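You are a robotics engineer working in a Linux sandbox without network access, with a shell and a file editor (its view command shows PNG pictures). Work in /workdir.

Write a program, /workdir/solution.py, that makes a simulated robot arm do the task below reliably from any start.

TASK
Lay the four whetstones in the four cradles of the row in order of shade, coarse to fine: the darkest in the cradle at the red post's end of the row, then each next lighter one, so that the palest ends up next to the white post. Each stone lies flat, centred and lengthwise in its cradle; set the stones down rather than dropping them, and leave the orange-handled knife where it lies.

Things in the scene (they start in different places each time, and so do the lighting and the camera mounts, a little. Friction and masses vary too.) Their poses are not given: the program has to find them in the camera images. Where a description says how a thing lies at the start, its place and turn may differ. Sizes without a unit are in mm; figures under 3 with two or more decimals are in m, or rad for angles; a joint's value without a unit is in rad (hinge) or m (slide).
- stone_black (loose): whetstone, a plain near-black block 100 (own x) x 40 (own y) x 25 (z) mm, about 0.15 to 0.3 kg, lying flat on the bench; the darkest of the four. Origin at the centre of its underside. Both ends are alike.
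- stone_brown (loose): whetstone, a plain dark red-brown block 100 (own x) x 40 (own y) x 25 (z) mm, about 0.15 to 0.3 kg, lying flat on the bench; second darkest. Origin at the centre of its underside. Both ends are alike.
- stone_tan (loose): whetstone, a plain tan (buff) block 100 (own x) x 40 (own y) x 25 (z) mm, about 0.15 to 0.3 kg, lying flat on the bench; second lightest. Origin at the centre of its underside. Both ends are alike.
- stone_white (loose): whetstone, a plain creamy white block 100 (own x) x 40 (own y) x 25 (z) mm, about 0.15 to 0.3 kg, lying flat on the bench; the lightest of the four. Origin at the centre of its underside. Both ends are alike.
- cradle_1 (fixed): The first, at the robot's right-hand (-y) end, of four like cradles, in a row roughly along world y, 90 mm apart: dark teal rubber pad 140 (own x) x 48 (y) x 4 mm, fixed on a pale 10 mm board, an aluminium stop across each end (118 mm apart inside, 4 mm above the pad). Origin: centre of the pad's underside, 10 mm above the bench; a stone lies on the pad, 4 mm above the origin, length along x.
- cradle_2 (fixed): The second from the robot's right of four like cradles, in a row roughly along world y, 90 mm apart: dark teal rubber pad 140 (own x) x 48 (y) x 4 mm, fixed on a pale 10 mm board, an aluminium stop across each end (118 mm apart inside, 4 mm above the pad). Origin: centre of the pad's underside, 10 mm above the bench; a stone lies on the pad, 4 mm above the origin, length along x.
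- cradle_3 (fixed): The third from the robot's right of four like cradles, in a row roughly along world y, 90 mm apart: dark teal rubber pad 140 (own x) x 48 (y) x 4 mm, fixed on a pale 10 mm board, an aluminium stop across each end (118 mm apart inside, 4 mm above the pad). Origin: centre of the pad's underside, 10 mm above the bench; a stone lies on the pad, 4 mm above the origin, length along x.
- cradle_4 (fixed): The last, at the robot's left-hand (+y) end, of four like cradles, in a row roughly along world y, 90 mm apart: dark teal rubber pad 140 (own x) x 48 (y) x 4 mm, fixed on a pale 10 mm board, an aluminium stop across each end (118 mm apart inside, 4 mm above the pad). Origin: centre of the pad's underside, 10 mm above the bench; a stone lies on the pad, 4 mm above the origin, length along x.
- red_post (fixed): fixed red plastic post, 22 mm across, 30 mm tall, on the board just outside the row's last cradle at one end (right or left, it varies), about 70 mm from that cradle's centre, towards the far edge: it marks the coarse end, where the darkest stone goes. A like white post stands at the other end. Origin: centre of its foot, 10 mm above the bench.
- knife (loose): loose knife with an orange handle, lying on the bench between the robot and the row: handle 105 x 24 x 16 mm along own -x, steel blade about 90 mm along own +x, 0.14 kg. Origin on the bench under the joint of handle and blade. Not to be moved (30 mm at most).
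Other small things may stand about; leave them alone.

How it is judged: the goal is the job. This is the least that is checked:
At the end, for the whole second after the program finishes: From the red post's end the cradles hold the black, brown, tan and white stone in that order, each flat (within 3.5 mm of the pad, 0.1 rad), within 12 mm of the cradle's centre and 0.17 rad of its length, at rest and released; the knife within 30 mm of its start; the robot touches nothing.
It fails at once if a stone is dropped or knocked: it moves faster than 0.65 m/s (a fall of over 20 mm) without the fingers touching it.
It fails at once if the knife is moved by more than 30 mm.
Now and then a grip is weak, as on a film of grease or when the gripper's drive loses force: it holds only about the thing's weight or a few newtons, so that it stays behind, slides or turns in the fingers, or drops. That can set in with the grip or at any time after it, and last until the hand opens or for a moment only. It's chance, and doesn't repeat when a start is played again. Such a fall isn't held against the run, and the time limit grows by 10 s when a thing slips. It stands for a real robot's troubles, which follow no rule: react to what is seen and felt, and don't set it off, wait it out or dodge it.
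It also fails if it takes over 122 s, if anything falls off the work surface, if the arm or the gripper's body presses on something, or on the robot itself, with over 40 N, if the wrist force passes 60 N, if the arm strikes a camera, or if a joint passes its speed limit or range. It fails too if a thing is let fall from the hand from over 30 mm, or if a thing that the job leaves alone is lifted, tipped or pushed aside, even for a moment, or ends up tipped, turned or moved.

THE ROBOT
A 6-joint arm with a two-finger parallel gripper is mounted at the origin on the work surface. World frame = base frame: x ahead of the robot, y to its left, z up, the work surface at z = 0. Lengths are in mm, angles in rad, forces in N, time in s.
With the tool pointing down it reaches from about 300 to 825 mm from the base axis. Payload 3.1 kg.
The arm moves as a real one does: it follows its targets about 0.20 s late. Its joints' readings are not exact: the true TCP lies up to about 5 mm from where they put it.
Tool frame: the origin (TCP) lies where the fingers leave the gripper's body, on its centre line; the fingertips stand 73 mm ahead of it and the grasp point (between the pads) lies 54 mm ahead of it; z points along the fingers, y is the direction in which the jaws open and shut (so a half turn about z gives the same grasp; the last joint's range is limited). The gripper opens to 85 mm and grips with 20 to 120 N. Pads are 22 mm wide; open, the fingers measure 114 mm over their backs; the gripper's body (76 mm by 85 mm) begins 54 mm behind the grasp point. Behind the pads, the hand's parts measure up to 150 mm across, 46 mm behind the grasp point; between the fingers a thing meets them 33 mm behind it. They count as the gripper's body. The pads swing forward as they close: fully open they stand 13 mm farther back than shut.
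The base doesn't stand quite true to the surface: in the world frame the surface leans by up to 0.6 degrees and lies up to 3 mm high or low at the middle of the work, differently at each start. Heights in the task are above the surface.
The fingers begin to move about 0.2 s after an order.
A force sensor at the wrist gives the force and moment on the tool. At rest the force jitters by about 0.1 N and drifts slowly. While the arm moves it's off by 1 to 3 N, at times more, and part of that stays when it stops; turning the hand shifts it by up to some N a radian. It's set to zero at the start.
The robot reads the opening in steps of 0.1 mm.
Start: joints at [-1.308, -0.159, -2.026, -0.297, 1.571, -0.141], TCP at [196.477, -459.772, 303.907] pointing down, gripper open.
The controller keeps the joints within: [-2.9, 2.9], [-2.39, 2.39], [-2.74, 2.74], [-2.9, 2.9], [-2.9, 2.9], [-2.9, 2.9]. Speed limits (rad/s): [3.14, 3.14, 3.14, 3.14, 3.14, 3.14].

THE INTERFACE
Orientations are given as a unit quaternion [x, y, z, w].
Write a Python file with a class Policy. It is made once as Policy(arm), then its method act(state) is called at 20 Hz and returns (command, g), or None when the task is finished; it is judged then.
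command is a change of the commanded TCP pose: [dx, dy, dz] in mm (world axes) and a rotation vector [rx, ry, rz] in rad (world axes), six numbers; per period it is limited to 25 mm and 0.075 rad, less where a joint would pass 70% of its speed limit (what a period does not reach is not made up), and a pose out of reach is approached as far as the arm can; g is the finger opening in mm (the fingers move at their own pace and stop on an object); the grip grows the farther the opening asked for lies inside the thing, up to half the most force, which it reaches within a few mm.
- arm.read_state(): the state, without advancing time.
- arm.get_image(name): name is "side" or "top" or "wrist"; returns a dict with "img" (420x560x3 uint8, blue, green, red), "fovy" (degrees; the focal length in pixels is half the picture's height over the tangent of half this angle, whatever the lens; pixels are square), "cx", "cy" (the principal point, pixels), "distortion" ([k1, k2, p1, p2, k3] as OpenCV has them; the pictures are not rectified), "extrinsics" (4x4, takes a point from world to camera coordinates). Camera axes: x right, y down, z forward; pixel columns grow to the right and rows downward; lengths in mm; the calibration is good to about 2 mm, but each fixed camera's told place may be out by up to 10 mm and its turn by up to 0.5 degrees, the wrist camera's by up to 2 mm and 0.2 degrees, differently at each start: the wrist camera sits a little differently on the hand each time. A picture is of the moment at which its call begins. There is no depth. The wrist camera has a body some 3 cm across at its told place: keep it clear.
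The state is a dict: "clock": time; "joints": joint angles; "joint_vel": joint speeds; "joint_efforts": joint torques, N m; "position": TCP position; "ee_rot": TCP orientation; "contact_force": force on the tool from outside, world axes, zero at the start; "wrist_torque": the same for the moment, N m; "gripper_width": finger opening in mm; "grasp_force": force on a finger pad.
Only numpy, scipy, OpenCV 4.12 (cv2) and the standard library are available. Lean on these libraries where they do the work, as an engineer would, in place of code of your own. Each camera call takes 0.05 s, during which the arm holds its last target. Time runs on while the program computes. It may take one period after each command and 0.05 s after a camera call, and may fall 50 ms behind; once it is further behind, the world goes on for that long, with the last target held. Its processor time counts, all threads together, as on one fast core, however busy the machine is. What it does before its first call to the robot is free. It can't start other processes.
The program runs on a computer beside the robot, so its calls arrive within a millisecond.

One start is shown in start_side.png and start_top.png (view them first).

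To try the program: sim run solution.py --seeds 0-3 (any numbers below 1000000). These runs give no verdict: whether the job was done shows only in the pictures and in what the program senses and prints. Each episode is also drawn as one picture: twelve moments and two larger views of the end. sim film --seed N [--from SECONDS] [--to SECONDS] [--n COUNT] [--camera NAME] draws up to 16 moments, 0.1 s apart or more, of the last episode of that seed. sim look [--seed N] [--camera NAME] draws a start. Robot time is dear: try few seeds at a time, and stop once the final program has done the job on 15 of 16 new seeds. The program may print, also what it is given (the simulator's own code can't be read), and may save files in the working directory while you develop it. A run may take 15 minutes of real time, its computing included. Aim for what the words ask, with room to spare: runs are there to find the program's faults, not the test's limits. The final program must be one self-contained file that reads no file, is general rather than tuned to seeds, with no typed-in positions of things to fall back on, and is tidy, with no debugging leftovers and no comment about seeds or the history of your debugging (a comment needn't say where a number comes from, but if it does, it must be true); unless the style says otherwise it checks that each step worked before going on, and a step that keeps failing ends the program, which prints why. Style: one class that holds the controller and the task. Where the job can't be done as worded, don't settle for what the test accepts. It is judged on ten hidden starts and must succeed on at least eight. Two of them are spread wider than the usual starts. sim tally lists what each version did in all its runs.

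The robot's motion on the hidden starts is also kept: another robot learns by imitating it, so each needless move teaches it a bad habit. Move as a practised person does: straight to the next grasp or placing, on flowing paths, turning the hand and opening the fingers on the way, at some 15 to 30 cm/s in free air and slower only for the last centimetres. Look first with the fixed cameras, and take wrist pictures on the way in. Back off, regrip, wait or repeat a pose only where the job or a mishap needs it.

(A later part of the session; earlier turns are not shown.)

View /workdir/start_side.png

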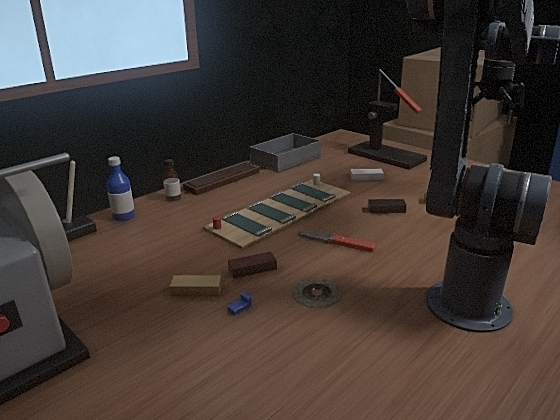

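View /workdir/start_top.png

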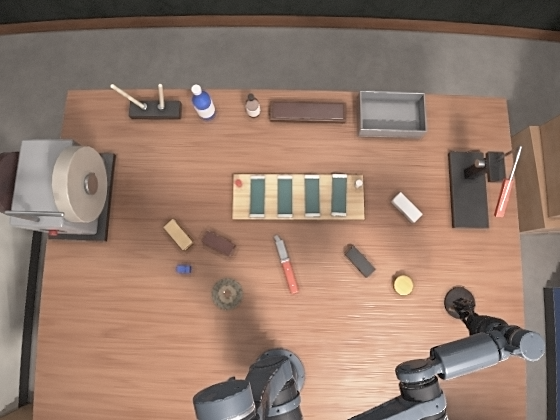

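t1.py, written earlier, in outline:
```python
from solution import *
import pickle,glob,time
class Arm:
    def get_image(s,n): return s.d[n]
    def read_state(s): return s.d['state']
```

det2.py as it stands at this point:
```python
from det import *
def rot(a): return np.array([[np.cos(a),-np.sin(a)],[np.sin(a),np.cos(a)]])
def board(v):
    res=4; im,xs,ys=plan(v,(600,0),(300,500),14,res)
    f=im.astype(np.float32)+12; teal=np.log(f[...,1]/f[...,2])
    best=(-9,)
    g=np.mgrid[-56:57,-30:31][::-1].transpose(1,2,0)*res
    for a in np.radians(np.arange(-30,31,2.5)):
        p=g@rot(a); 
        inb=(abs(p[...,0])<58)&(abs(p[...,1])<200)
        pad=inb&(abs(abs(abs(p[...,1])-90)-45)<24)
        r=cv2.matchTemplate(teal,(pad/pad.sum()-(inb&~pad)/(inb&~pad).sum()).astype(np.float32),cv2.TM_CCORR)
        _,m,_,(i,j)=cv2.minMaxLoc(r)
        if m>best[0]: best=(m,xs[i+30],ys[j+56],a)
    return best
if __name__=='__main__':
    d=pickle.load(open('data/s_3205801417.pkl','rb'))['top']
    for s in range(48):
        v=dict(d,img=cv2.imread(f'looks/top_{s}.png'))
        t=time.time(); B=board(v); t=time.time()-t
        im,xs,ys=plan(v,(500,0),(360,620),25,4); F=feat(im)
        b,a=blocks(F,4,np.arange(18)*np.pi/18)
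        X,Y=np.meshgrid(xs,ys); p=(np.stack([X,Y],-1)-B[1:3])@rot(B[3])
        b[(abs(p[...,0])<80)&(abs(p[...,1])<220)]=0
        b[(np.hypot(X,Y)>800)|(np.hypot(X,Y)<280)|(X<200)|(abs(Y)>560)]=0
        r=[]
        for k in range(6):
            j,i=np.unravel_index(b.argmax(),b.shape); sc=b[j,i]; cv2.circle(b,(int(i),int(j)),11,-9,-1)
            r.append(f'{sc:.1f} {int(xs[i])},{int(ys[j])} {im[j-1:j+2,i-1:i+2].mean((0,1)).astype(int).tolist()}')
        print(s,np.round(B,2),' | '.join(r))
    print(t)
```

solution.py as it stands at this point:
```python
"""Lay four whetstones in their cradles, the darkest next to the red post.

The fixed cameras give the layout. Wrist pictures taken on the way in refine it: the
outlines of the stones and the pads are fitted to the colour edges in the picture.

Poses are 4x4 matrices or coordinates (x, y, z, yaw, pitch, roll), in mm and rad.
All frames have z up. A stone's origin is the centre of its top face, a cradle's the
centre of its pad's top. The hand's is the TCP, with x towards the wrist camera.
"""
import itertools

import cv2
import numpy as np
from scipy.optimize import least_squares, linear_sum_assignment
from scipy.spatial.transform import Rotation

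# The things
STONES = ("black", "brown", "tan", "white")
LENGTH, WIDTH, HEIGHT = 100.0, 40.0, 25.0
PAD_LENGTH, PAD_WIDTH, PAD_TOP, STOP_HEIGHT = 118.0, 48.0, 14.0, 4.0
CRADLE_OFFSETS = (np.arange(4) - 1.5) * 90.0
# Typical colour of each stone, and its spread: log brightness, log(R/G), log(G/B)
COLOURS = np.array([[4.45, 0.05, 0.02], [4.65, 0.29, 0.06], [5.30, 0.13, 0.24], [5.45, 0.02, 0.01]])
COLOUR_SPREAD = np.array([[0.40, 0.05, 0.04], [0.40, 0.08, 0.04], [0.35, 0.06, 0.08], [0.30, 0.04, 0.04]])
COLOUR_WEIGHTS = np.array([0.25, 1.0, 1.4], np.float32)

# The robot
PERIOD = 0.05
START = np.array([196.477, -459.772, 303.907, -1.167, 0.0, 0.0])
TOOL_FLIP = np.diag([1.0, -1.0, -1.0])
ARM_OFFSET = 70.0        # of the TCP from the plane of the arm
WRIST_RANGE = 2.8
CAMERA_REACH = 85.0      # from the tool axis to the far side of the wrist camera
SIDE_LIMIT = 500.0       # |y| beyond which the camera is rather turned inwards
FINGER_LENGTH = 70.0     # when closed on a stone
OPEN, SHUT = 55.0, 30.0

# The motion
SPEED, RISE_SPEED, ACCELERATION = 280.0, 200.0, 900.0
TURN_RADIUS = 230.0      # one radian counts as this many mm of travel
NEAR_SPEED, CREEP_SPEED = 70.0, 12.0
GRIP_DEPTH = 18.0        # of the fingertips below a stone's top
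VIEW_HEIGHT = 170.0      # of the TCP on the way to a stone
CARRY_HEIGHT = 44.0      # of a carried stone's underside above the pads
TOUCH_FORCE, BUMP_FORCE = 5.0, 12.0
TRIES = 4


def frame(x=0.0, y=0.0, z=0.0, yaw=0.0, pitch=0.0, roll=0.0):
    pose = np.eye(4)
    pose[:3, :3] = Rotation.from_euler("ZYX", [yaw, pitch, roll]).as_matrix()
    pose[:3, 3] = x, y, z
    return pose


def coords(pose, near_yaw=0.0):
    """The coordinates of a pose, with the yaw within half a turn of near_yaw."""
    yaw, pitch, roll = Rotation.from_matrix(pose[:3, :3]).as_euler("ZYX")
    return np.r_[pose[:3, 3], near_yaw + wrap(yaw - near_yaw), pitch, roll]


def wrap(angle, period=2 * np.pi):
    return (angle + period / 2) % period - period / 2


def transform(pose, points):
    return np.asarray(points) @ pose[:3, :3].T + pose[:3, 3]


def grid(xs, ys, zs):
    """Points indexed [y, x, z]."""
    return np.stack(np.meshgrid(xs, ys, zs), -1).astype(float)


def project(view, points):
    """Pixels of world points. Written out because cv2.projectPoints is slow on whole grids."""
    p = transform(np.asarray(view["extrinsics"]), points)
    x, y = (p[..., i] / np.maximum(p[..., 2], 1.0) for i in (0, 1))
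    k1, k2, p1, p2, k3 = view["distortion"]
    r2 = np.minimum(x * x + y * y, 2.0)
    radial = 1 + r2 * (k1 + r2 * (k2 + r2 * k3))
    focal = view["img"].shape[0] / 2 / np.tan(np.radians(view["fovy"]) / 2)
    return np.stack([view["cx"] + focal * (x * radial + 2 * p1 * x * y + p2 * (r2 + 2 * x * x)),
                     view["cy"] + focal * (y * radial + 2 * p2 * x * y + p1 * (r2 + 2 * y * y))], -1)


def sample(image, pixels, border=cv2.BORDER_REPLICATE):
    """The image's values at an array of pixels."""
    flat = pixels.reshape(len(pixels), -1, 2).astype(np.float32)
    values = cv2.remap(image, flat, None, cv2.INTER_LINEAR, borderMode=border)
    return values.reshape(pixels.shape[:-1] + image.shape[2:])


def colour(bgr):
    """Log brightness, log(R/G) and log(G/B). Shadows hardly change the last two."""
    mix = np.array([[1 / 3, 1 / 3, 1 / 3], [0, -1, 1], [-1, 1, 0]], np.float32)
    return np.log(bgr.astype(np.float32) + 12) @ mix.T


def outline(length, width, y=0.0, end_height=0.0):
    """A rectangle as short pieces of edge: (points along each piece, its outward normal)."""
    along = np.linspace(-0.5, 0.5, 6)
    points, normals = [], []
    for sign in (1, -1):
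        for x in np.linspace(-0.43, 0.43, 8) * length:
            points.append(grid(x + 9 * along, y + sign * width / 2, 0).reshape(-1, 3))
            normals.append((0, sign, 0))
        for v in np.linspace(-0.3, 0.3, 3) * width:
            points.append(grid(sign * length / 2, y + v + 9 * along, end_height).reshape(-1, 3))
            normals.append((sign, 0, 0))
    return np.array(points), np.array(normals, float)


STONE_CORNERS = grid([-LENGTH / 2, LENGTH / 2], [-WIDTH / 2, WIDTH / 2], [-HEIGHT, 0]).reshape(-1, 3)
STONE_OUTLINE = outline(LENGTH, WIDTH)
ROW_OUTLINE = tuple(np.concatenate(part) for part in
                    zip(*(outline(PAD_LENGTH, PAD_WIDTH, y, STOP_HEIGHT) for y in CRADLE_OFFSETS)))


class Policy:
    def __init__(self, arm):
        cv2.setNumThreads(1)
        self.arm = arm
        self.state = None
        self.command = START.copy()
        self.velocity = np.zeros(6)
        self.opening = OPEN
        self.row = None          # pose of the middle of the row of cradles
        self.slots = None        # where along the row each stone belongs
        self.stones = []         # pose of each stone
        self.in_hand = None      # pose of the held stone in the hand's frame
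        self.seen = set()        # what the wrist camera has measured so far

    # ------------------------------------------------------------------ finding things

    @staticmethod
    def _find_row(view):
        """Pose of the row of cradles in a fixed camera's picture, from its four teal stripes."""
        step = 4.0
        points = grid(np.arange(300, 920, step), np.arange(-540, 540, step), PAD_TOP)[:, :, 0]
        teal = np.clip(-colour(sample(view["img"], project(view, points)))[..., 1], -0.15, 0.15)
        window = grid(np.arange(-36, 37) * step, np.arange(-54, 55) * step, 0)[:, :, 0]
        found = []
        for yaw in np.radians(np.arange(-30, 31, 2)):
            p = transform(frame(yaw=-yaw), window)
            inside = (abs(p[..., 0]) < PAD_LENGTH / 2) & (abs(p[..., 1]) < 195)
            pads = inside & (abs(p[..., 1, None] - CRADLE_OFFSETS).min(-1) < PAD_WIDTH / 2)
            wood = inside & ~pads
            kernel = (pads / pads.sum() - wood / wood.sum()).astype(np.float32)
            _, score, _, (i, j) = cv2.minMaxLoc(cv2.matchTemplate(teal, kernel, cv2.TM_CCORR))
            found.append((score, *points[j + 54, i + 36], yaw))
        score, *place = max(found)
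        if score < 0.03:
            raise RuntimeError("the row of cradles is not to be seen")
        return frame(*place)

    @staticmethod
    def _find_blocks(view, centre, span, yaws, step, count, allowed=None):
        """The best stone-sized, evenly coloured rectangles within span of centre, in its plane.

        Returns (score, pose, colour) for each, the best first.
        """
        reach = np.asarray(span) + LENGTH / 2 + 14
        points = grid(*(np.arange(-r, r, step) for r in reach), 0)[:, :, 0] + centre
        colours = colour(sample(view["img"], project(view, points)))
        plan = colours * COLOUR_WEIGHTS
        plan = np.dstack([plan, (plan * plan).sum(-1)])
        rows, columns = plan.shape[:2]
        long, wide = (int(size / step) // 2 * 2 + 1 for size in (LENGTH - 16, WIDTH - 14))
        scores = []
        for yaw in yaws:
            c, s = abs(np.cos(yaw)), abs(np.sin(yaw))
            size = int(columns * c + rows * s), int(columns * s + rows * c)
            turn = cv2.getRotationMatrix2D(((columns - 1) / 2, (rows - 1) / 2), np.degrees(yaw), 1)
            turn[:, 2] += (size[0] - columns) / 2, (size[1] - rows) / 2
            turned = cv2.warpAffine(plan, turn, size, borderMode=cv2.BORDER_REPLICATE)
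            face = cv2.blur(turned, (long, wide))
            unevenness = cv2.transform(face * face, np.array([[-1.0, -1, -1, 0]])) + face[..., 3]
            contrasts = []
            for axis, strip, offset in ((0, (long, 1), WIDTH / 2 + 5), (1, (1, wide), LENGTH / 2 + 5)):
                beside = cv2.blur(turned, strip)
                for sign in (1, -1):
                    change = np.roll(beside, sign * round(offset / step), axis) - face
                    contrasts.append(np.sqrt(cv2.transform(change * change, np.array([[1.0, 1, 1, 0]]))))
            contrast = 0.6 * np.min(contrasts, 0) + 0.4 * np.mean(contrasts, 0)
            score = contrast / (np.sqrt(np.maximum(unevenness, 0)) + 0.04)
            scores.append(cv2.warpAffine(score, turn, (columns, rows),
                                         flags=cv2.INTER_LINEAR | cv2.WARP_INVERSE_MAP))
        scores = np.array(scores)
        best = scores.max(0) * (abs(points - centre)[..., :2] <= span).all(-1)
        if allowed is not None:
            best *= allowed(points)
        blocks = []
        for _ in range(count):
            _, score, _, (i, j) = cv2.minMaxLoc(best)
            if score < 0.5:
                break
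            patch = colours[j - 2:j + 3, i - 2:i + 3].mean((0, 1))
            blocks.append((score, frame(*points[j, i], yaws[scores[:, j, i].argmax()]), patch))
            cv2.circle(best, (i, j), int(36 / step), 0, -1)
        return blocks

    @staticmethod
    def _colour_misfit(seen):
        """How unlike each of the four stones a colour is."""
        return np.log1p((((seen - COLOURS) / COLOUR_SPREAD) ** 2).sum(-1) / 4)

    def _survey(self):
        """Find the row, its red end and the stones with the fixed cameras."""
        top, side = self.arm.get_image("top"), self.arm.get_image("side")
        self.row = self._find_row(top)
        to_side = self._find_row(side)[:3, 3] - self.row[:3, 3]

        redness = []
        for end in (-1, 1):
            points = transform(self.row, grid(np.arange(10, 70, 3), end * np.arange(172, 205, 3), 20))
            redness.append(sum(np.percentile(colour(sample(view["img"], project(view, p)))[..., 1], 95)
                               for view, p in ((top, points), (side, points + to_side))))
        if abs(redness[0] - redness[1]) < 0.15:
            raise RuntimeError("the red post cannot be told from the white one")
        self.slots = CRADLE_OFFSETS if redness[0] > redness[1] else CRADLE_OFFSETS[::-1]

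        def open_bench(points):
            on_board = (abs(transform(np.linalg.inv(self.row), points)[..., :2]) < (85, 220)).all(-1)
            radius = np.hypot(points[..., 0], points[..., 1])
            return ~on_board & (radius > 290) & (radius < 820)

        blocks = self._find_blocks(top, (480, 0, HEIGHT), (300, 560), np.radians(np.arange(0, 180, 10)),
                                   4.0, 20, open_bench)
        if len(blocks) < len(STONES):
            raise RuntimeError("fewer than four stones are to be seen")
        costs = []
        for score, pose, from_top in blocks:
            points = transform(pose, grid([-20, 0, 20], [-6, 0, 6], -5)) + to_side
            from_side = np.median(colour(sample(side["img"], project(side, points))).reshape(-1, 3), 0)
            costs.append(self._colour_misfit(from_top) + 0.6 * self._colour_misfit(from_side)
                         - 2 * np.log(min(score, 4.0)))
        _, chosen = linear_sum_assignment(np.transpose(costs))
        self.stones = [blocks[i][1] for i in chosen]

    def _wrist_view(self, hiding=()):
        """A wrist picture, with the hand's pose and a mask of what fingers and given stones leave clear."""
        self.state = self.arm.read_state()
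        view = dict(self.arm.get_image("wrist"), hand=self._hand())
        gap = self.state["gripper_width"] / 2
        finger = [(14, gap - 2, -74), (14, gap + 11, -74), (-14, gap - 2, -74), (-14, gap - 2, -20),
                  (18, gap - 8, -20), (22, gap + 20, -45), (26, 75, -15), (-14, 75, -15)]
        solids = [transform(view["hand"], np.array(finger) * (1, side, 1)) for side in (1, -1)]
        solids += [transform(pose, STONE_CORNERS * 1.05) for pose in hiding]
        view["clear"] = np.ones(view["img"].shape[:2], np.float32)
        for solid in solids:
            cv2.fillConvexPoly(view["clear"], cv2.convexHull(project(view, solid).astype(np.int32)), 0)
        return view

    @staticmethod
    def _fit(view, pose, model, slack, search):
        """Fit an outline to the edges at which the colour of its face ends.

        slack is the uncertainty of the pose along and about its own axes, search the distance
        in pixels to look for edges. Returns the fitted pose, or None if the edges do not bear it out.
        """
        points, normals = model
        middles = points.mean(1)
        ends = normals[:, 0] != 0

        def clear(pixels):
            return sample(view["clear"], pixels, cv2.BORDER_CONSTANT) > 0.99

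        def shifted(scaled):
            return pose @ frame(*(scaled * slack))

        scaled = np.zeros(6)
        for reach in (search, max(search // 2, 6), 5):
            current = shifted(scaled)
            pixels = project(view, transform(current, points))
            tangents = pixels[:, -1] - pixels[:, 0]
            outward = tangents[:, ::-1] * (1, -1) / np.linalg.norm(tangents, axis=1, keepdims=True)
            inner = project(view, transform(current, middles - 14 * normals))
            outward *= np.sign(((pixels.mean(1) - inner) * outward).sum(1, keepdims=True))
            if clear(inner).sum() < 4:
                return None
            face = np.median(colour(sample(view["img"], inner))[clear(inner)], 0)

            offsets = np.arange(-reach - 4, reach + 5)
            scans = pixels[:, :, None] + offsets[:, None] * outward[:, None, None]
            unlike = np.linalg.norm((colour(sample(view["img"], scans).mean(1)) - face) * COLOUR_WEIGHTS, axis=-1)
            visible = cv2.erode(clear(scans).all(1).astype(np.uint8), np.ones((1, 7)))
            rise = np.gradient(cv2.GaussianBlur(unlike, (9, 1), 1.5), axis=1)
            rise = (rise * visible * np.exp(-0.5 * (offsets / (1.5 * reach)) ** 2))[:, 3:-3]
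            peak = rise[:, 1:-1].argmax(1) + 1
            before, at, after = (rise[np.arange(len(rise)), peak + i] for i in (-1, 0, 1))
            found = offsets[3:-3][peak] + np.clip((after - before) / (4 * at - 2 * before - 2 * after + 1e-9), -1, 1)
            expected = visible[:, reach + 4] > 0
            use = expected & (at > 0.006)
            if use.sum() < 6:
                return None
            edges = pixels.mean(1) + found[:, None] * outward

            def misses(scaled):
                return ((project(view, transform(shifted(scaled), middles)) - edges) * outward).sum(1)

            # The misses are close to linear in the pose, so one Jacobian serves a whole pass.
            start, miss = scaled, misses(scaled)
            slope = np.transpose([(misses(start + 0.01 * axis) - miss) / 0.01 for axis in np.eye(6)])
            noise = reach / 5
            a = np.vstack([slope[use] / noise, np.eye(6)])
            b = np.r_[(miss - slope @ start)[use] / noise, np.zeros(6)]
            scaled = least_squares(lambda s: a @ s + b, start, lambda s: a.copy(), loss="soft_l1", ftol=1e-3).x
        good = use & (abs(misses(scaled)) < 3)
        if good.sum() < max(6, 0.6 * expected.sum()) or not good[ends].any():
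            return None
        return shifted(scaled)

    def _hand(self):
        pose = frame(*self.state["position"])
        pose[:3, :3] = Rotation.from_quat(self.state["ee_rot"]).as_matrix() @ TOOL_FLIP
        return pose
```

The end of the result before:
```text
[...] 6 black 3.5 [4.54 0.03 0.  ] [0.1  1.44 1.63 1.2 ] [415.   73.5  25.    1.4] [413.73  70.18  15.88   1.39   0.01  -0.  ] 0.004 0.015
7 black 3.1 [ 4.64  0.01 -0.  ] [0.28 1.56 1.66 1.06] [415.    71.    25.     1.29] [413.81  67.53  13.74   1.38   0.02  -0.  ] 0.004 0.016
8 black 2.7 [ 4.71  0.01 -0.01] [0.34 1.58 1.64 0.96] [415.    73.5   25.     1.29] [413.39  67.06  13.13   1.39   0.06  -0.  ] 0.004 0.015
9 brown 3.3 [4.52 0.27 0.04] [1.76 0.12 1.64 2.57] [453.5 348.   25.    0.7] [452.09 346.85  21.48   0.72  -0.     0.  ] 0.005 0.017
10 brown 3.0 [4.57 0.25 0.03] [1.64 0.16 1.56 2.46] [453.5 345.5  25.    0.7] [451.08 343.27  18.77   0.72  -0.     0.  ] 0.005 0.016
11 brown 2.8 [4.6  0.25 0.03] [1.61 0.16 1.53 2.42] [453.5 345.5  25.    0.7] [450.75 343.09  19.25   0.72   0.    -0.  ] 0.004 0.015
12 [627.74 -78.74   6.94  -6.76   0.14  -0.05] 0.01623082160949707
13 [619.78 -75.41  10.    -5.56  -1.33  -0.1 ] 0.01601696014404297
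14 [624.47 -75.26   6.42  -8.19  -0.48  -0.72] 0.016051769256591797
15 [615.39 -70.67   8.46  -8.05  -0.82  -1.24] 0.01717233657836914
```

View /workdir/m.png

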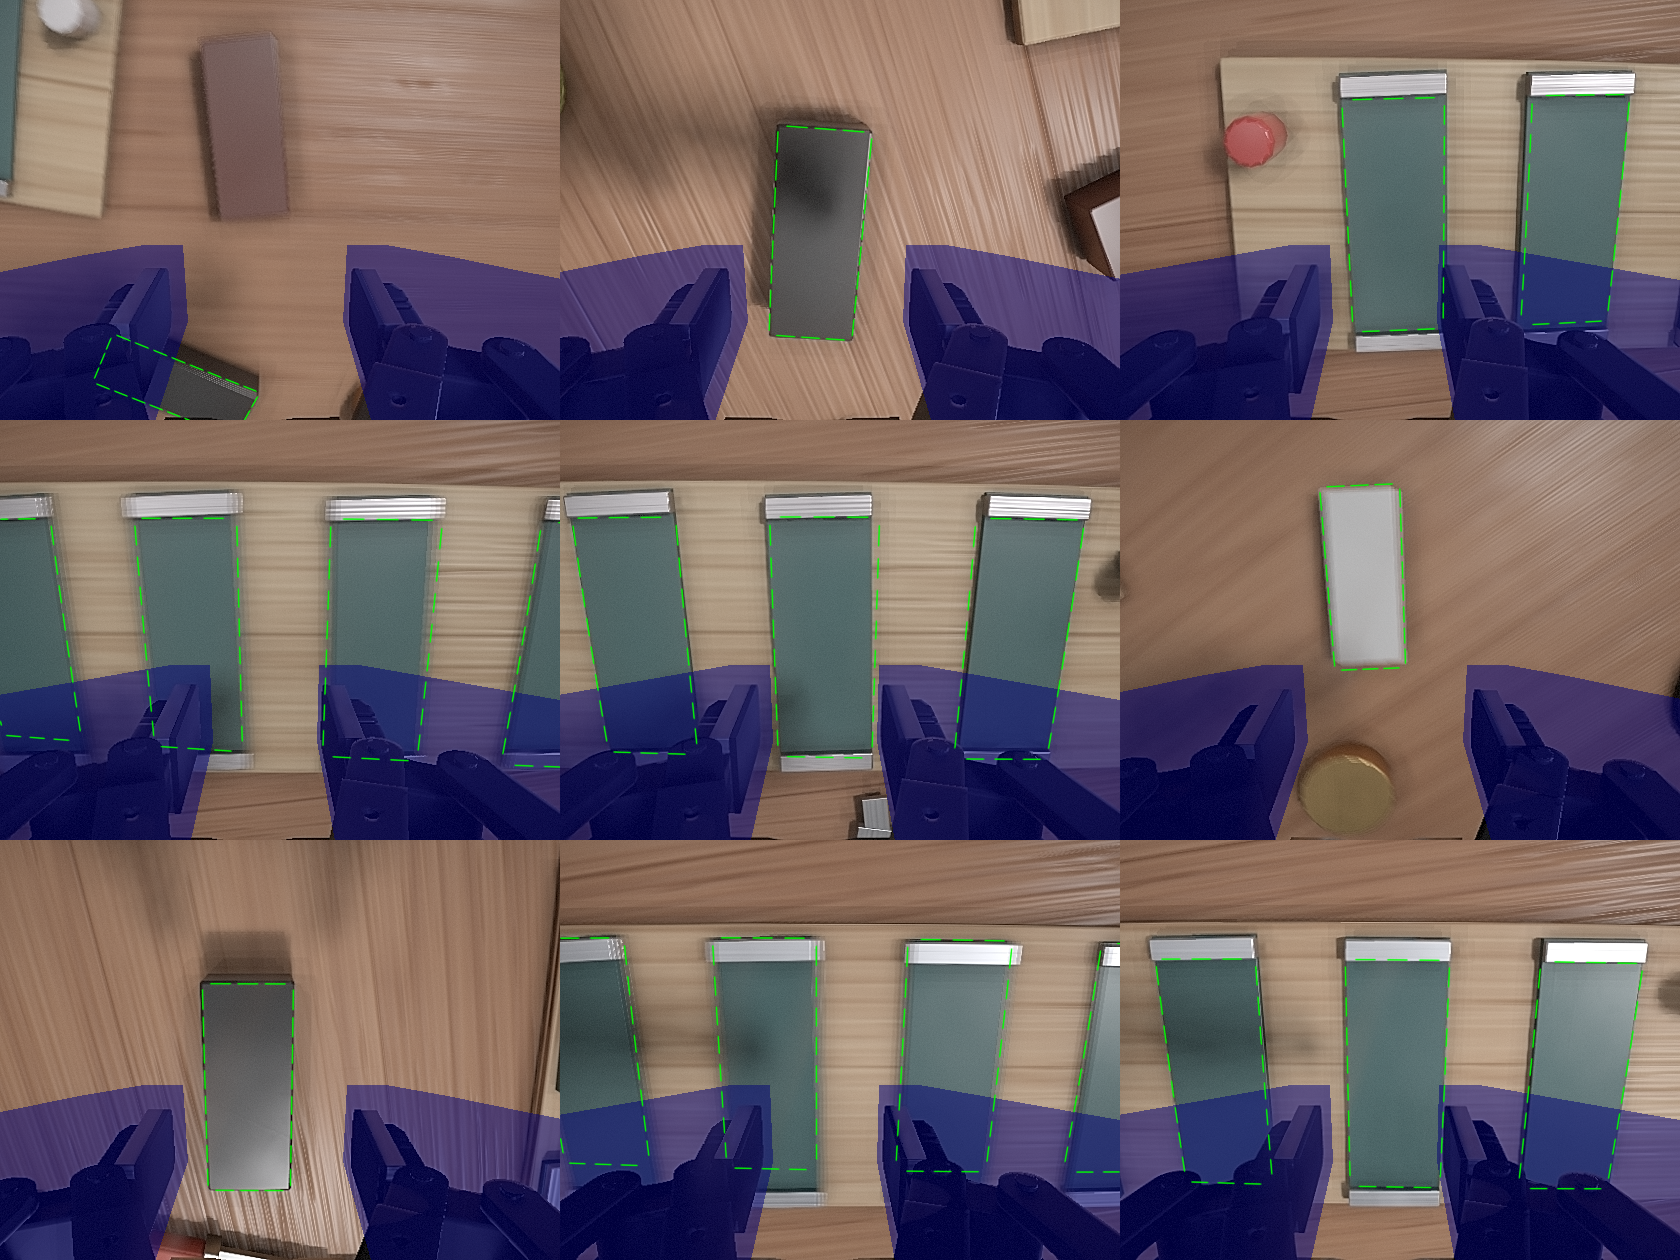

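```bash
cd /workdir; for s in $(seq 0 47); do f=$(sim look --seed $s --camera side | awk '{print $2}'); mv $f looks/side_$s.png; done; rm pics/look_*
cat > t2.py <<'E'
from t1 import *
o=[]
for f in sorted(glob.glob('data/h_*')):
    d=pickle.load(open(f,'rb')); a=Arm(); a.d=d; P=Policy(a); row=[]
    for k in (2,5,8,11):
        d['wrist'],d['state']=d['pics'][k]; v=P._wrist_view(); x,y,yaw=d['r'][k//3]
        b=P._find_blocks(v,(x,y,20),(30,30),yaw+np.radians([-12,-6,0,6,12]),2.5,1)[0]
        r=P._fit(v,b[1],STONE_OUTLINE,(5,5,8,.1,.003,.003),14)
        im=sample(v['img'],project(v,transform(r,grid(np.arange(58,-58,-.2),np.arange(-27,27,.2),0)[:,:,0]))).transpose(1,0,2).copy()
        for px in (35,235): im[::10,px]=(0,255,0)
        for py in (40,540): im[py,::10]=(0,255,0)
        row.append(im)
    o.append(np.hstack(row))
cv2.imwrite('m.png',cv2.resize(np.hstack(o),None,fx=.9,fy=1.5))
E
python3 t2.py
```

View /workdir/m.png

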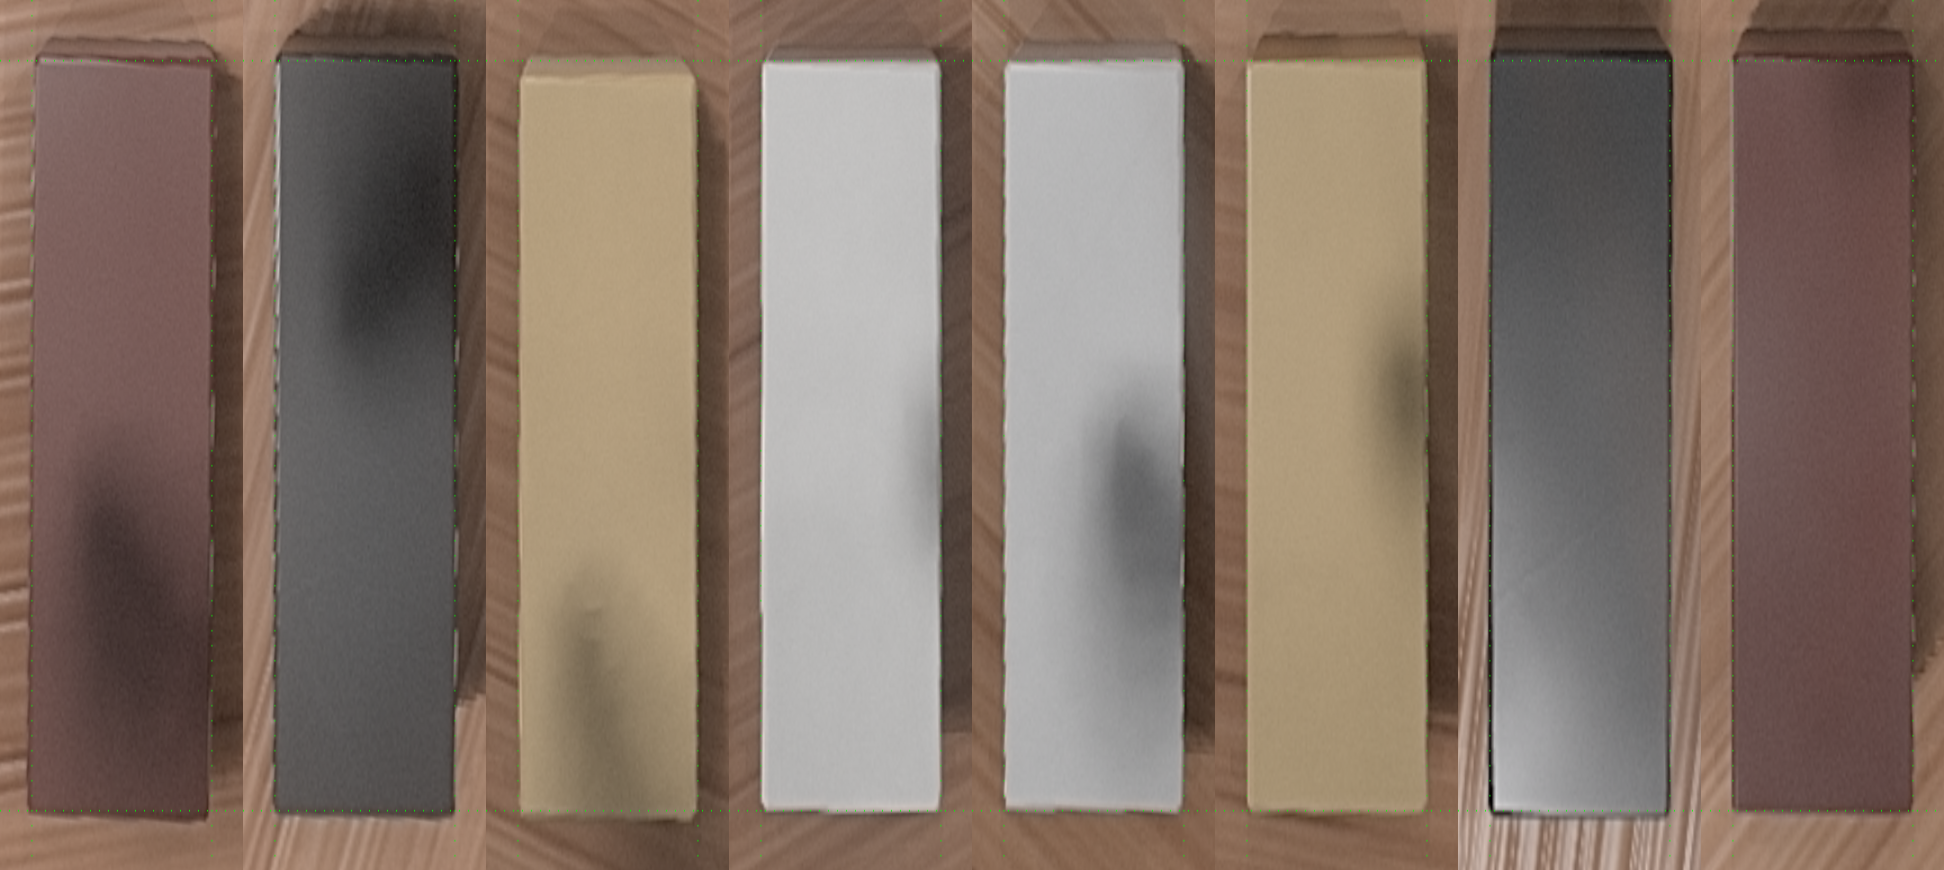

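```bash
cd /workdir; cat > t3.py <<'E'
from t1 import *
import sys
base=pickle.load(open('data/s_3205801417.pkl','rb')); out=[]
orig=linear_sum_assignment
import solution
def spy(c):
    r=orig(c); tot=c[r].sum(); m=[]
    for i,j in zip(*r):
        c2=c.copy(); c2[i,j]=99; m.append(c2[orig(c2)].sum()-tot)
    spy.m=np.array(m); spy.c=c[r]; spy.r=r[1]; return r
solution.linear_sum_assignment=spy
cm=Policy._colour_misfit; log=[]
def cm2(seen,*a): log.append(seen); return cm(seen,*a)
Policy._colour_misfit=staticmethod(cm2)
T=[];S=[]
sets=[{n:dict(base[n],img=cv2.imread(f'looks/{n}_{s}.png')) for n in('top','side')} for s in range(48)]+[pickle.load(open(f,'rb')) for f in sorted(glob.glob('data/h_*'))]
for s,d in enumerate(sets):
    a=Arm(); a.d=d; P=Policy(a); log.clear()
    try: P._survey()
    except RuntimeError as e: print(s,e); continue
    print(s,spy.m,spy.c); T.append([log[2*i] for i in spy.r]); S.append([log[2*i+1] for i in spy.r])
    im=d['top']['img'].copy()
    for i,p in enumerate(P.stones):
        cv2.polylines(im,[project(d['top'],transform(p,STONE_CORNERS[[1,3,7,5]]*1.2)).astype(int)],True,[(0,0,0),(0,0,255),(0,255,255),(255,0,0)][i])
    cv2.circle(im,tuple(project(d['top'],transform(P.row,[0,P.slots[0],0])).astype(int)),4,(0,0,255),-1)
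    cv2.putText(im,str(s),(110,145),0,.5,(0,0,0))
    out.append(im[130:300,100:460])
for X in(T,S): print(np.median(X,0),np.percentile(X,4,0),np.percentile(X,96,0),sep='\n')
out+=[out[0]*0]*(50-len(out))
cv2.imwrite('m.png',np.vstack([np.hstack(out[5*r:5*r+5]) for r in range(10)]))
E
python3 t3.py
```

```text
0 [2.77 2.17 2.39 2.56] [-2.31 -1.53 -2.04 -2.71]
1 [1.95 2.51 2.84 1.58] [-2.14 -1.46 -1.77 -1.74]
2 [2.16 1.25 2.04 2.41] [-2.36 -0.58 -1.55 -2.56]
3 [1.29 1.26 2.91 2.09] [-1.44 -0.57 -2.14 -2.64]
4 [0.43 1.37 2.53 2.22] [-1.19 -1.39 -2.03 -1.6 ]
5 [1.83 2.16 2.73 3.28] [-1.73 -1.61 -1.87 -2.72]
6 [1.44 1.79 2.3  3.23] [-1.15 -1.4  -1.72 -2.59]
7 [2.14 1.36 2.5  1.57] [-1.91 -1.   -2.08 -1.67]
8 [1.24 1.82 2.32 2.4 ] [-1.46 -1.28 -1.71 -2.64]
9 [2.57 2.12 2.37 2.87] [-2.   -1.44 -2.28 -2.69]
10 [1.73 1.22 2.15 1.89] [-1.52 -0.89 -1.51 -1.31]
11 [1.72 2.1  2.25 3.13] [-1.18 -1.41 -1.85 -2.75]
12 [1.55 0.01 2.26 0.01] [-2.57 -0.53 -2.63 -1.23]
13 [1.54 2.04 2.17 1.31] [-1.66 -1.31 -1.81 -2.28]
14 [1.99 1.23 2.51 1.89] [-1.98 -0.85 -1.57 -2.66]
15 [1.07 0.24 2.18 1.9 ] [-1.26  0.19 -1.95 -2.72]
16 [0.84 2.53 2.5  1.16] [-0.8  -1.84 -2.12 -1.67]
17 [1.36 1.32 2.73 2.82] [-1.17 -0.7  -2.31 -2.75]
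18 [1.57 1.41 2.57 2.82] [-2.21 -0.66 -2.17 -2.72]
19 [1.79 1.97 2.06 2.93] [-1.33 -1.26 -1.63 -2.7 ]
20 [1.51 0.66 3.07 1.65] [-2.3   0.18 -2.33 -2.65]
21 [1.49 2.11 2.82 3.03] [-1.41 -1.4  -1.98 -2.59]
22 [2.54 1.65 2.26 2.24] [-2.34 -1.24 -2.16 -2.69]
23 [1.57 0.86 2.15 1.76] [-1.27 -0.91 -2.1  -2.02]
24 [1.37 2.04 2.24 2.24] [-0.54 -1.2  -2.02 -2.67]
25 [1.68 0.92 2.78 2.07] [-1.16 -0.57 -1.76 -2.71]
26 [1.36 2.35 2.16 2.16] [-1.94 -1.54 -1.83 -2.22]
27 [1.71 1.95 2.2  2.15] [-1.66 -1.45 -1.88 -2.69]
28 [1.36 1.9  2.52 1.76] [-1.82 -1.45 -2.12 -2.37]
29 [1.02 0.18 2.64 1.83] [-1.7   0.41 -2.18 -2.52]
30 [2.07 2.72 3.02 1.8 ] [-1.97 -1.68 -2.38 -2.71]
31 [1.88 1.59 1.73 2.57] [-2.27 -1.29 -1.7  -2.63]
32 [2.39 2.22 2.31 3.09] [-1.63 -1.39 -2.01 -2.66]
33 [3.32 2.88 3.16 3.32] [-2.36 -1.58 -2.59 -2.7 ]
34 [1.34 0.81 1.64 1.12] [-1.28 -0.93 -1.56 -1.73]
35 [1.72 1.7  1.86 2.56] [-1.7  -1.03 -1.45 -2.46]
36 [0.85 1.29 2.16 1.82] [-0.84 -1.04 -1.73 -2.62]
37 [2.67 2.58 2.28 2.94] [-2.5  -1.89 -2.07 -2.75]
38 [1.25 0.37 1.62 0.28] [-1.61 -0.7  -2.08 -1.27]
39 [1.69 2.01 2.96 1.88] [-1.37 -1.15 -2.38 -2.67]
40 [1.78 1.83 1.94 2.7 ] [-1.62 -1.2  -1.43 -2.73]
41 [2.05 1.49 2.72 2.4 ] [-1.75 -0.96 -2.25 -2.72]
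42 [1.19 0.95 2.7  1.35] [-1.3  -0.75 -2.28 -2.1 ]
43 [1.76 1.85 2.73 2.87] [-2.02 -1.36 -2.13 -2.72]
44 [1.73 2.12 2.86 1.27] [-1.99 -1.51 -2.59 -2.36]
45 [2.04 1.22 2.93 2.98] [-1.56 -0.53 -2.44 -2.68]
46 [2.25 1.8  2.82 3.06] [-1.67 -1.02 -2.4  -2.56]
47 [2.38 1.78 2.11 2.24] [-2.17 -1.35 -2.1  -2.66]
48 [1.14 0.33 2.22 1.94] [-1.38  0.24 -1.84 -2.72]
49 [1.61 1.98 2.05 2.65] [-1.48 -1.26 -1.7  -2.69]
[[4.61 0.05 0.02]
 [4.77 0.27 0.05]
 [5.34 0.11 0.22]
 [5.51 0.02 0.01]]
[[4.46 0.04 0.01]
 [4.59 0.14 0.04]
 [5.16 0.08 0.19]
 [5.38 0.01 0.  ]]
[[4.92 0.1  0.04]
 [5.12 0.35 0.09]
 [5.41 0.17 0.24]
 [5.55 0.04 0.02]]
[[4.61 0.06 0.03]
 [4.78 0.31 0.08]
 [5.33 0.13 0.22]
 [5.46 0.02 0.01]]
[[ 3.9   0.01 -0.01]
 [ 4.09  0.09  0.01]
 [ 4.77  0.08  0.14]
 [ 4.71  0.   -0.  ]]
[[5.35 0.21 0.14]
 [5.33 0.42 0.18]
 [5.49 0.21 0.28]
 [5.59 0.17 0.12]]
```

```bash
cd /workdir; python3 - <<'E'
s=open('solution.py').read()
s=s.replace('''COLOURS = np.array([[4.45, 0.05, 0.02], [4.65, 0.29, 0.06], [5.30, 0.13, 0.24], [5.45, 0.02, 0.01]])
COLOUR_SPREAD = np.array([[0.40, 0.05, 0.04], [0.40, 0.08, 0.04], [0.35, 0.06, 0.08], [0.30, 0.04, 0.04]])''','''COLOURS = np.array([[4.40, 0.05, 0.02], [4.60, 0.31, 0.06], [5.20, 0.13, 0.23], [5.40, 0.02, 0.01]])
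COLOUR_SPREAD = np.array([[0.30, 0.04, 0.03], [0.30, 0.06, 0.03], [0.30, 0.04, 0.05], [0.25, 0.03, 0.03]])''')
s=s.replace('''        """How unlike each of the four stones a colour is."""
        return np.log1p((((seen - COLOURS) / COLOUR_SPREAD) ** 2).sum(-1) / 4)
''','''        """How unlike each of the four stones a colour is, allowing for glare, which pales it."""
        misfits = []
        for glare in (0.0, 0.3, 0.6):
            expected = COLOURS * (1, 1 - glare, 1 - glare) + (glare, 0, 0)
            distance = (((seen[..., None, :] - expected) / COLOUR_SPREAD) ** 2).sum(-1)
            misfits.append(np.log1p(distance / 4 + glare))
        return np.min(misfits, 0)
''')
s=s.replace('''            points = transform(pose, grid([-20, 0, 20], [-6, 0, 6], -5)) + to_side
            from_side = np.median(colour(sample(side["img"], project(side, points))).reshape(-1, 3), 0)
            costs.append(self._colour_misfit(from_top) + 0.6 * self._colour_misfit(from_side)
                         - 2 * np.log(min(score, 4.0)))
''','''            # The cameras disagree a little, so the side view is tried on three lines along the block.
            points = transform(pose, grid(np.linspace(-30, 30, 7), [-18, 0, 18], -5))[:, :, 0] + to_side
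            from_side = np.median(colour(sample(side["img"], project(side, points))), 1)
            costs.append(1.5 * self._colour_misfit(from_top) + self._colour_misfit(from_side).min(0)
                         - 2 * np.log(score))
''')
open('solution.py','w').write(s)
E
sed -i 's/S.append(\[log\[2\*i+1\]/S.append([log[2*i+1][1]/' t3.py; python3 t3.py | head -50
```

View /workdir/m.png

```text
0 [2.2  2.   2.91 2.9 ] [-1.83 -1.31 -1.76 -3.36]
1 [2.   2.61 3.72 2.  ] [-1.66 -1.17 -1.68 -2.06]
2 [2.12 1.5  2.94 3.27] [-2.1  -1.16 -1.32 -3.21]
3 [1.97 1.62 3.13 2.85] [-1.58 -0.7  -1.79 -2.81]
4 [1.03 1.48 3.73 4.4 ] [-1.53 -0.92 -1.91 -3.28]
5 [2.55 1.81 3.69 4.83] [-1.75 -1.24 -1.76 -3.01]
6 [0.45 1.5  3.5  3.84] [-0.21 -0.71 -1.42 -2.96]
7 [1.78 1.61 2.7  2.38] [-1.38 -0.87 -1.62 -2.85]
8 [1.04 1.59 3.75 2.82] [-0.97 -1.11 -1.93 -2.86]
9 [1.78 1.5  3.   2.54] [-1.48 -1.04 -2.08 -3.06]
10 [1.49 0.89 3.47 4.48] [-0.61 -0.26 -1.25 -2.69]
11 [0.94 1.88 2.75 4.6 ] [-1.27 -1.33 -1.36 -3.25]
12 [2.03 0.57 2.32 0.82] [-2.24 -0.86 -2.41 -1.27]
13 [1.61 1.53 2.49 1.16] [-1.04 -1.01 -1.65 -2.02]
14 [2.3  1.08 3.05 2.28] [-1.76 -0.39 -1.12 -2.94]
15 [0.99 0.99 2.79 1.35] [-0.55 -0.12 -1.73 -2.98]
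16 [0.18 2.38 3.56 2.13] [ 0.37 -1.7  -2.3  -3.21]
17 [1.35 0.86 3.73 3.02] [-0.77 -0.5  -2.2  -2.77]
18 [1.56 0.82 3.59 3.04] [-1.97  0.23 -1.76 -3.02]
19 [1.58 1.75 2.74 2.84] [-0.77 -1.08 -1.44 -2.59]
20 [2.6  0.89 3.73 1.76] [-2.08 -0.08 -1.94 -2.88]
21 [1.39 2.04 3.62 3.87] [-0.93 -1.21 -1.82 -2.66]
22 [1.93 1.23 2.82 1.82] [-1.84 -0.8  -1.8  -2.6 ]
23 [1.36 1.22 2.54 1.76] [-0.54 -0.62 -1.33 -2.94]
24 [1.51 1.25 3.05 2.71] [-0.68 -0.9  -1.89 -2.7 ]
25 [1.77 0.98 2.74 2.56] [-0.51 -0.39 -1.36 -3.17]
26 [1.64 2.16 3.41 3.71] [-1.47 -1.17 -1.8  -2.9 ]
27 [1.89 1.48 2.76 2.33] [-1.36 -1.13 -1.64 -3.4 ]
28 [0.58 1.91 3.29 2.56] [-1.53 -1.11 -1.97 -3.25]
29 [0.65 0.11 2.96 1.14] [-0.88  0.97 -1.68 -2.3 ]
30 [2.36 1.71 3.41 2.87] [-1.61 -1.2  -2.2  -3.33]
31 [1.86 0.96 2.66 2.64] [-2.08 -0.95 -1.51 -2.72]
32 [2.78 1.65 3.15 3.16] [-1.93 -1.1  -1.99 -2.66]
33 [3.84 1.9  3.72 4.42] [-2.09 -1.01 -2.37 -3.21]
34 [1.4  0.9  2.84 2.44] [-0.46 -0.46 -1.36 -2.78]
35 [1.42 1.42 2.84 2.42] [-1.01 -0.85 -1.3  -2.32]
36 [1.59 1.44 2.86 1.89] [-1.22 -0.88 -1.52 -3.44]
37 [2.39 2.05 3.06 3.15] [-2.15 -1.62 -1.71 -2.93]
38 [1.18 0.59 1.7  0.59] [-1.09 -1.18 -1.99 -1.07]
39 [1.76 1.79 3.12 1.76] [-0.83 -1.12 -1.98 -3.04]
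40 [1.85 1.34 2.99 3.5 ] [-0.9  -0.85 -1.19 -3.35]
41 [1.98 1.29 3.2  3.15] [-0.88 -0.84 -2.   -3.16]
42 [1.39 1.02 3.72 2.67] [-0.92 -0.52 -2.34 -2.89]
43 [2.58 1.5  4.06 4.52] [-1.77 -1.   -2.05 -2.91]
44 [2.26 1.66 3.05 1.38] [-1.94 -1.31 -2.45 -2.16]
45 [2.87 1.31 3.74 3.74] [-2.01 -0.89 -2.1  -2.87]
46 [2.55 2.02 3.89 3.2 ] [-2.1  -1.31 -2.27 -2.39]
47 [2.41 1.31 2.29 1.58] [-1.97 -0.91 -1.6  -2.5 ]
48 [1.22 0.71 2.55 1.23] [-0.64 -0.04 -1.62 -2.82]
49 [1.73 1.72 2.79 3.43] [-0.93 -1.06 -1.51 -2.65]
```

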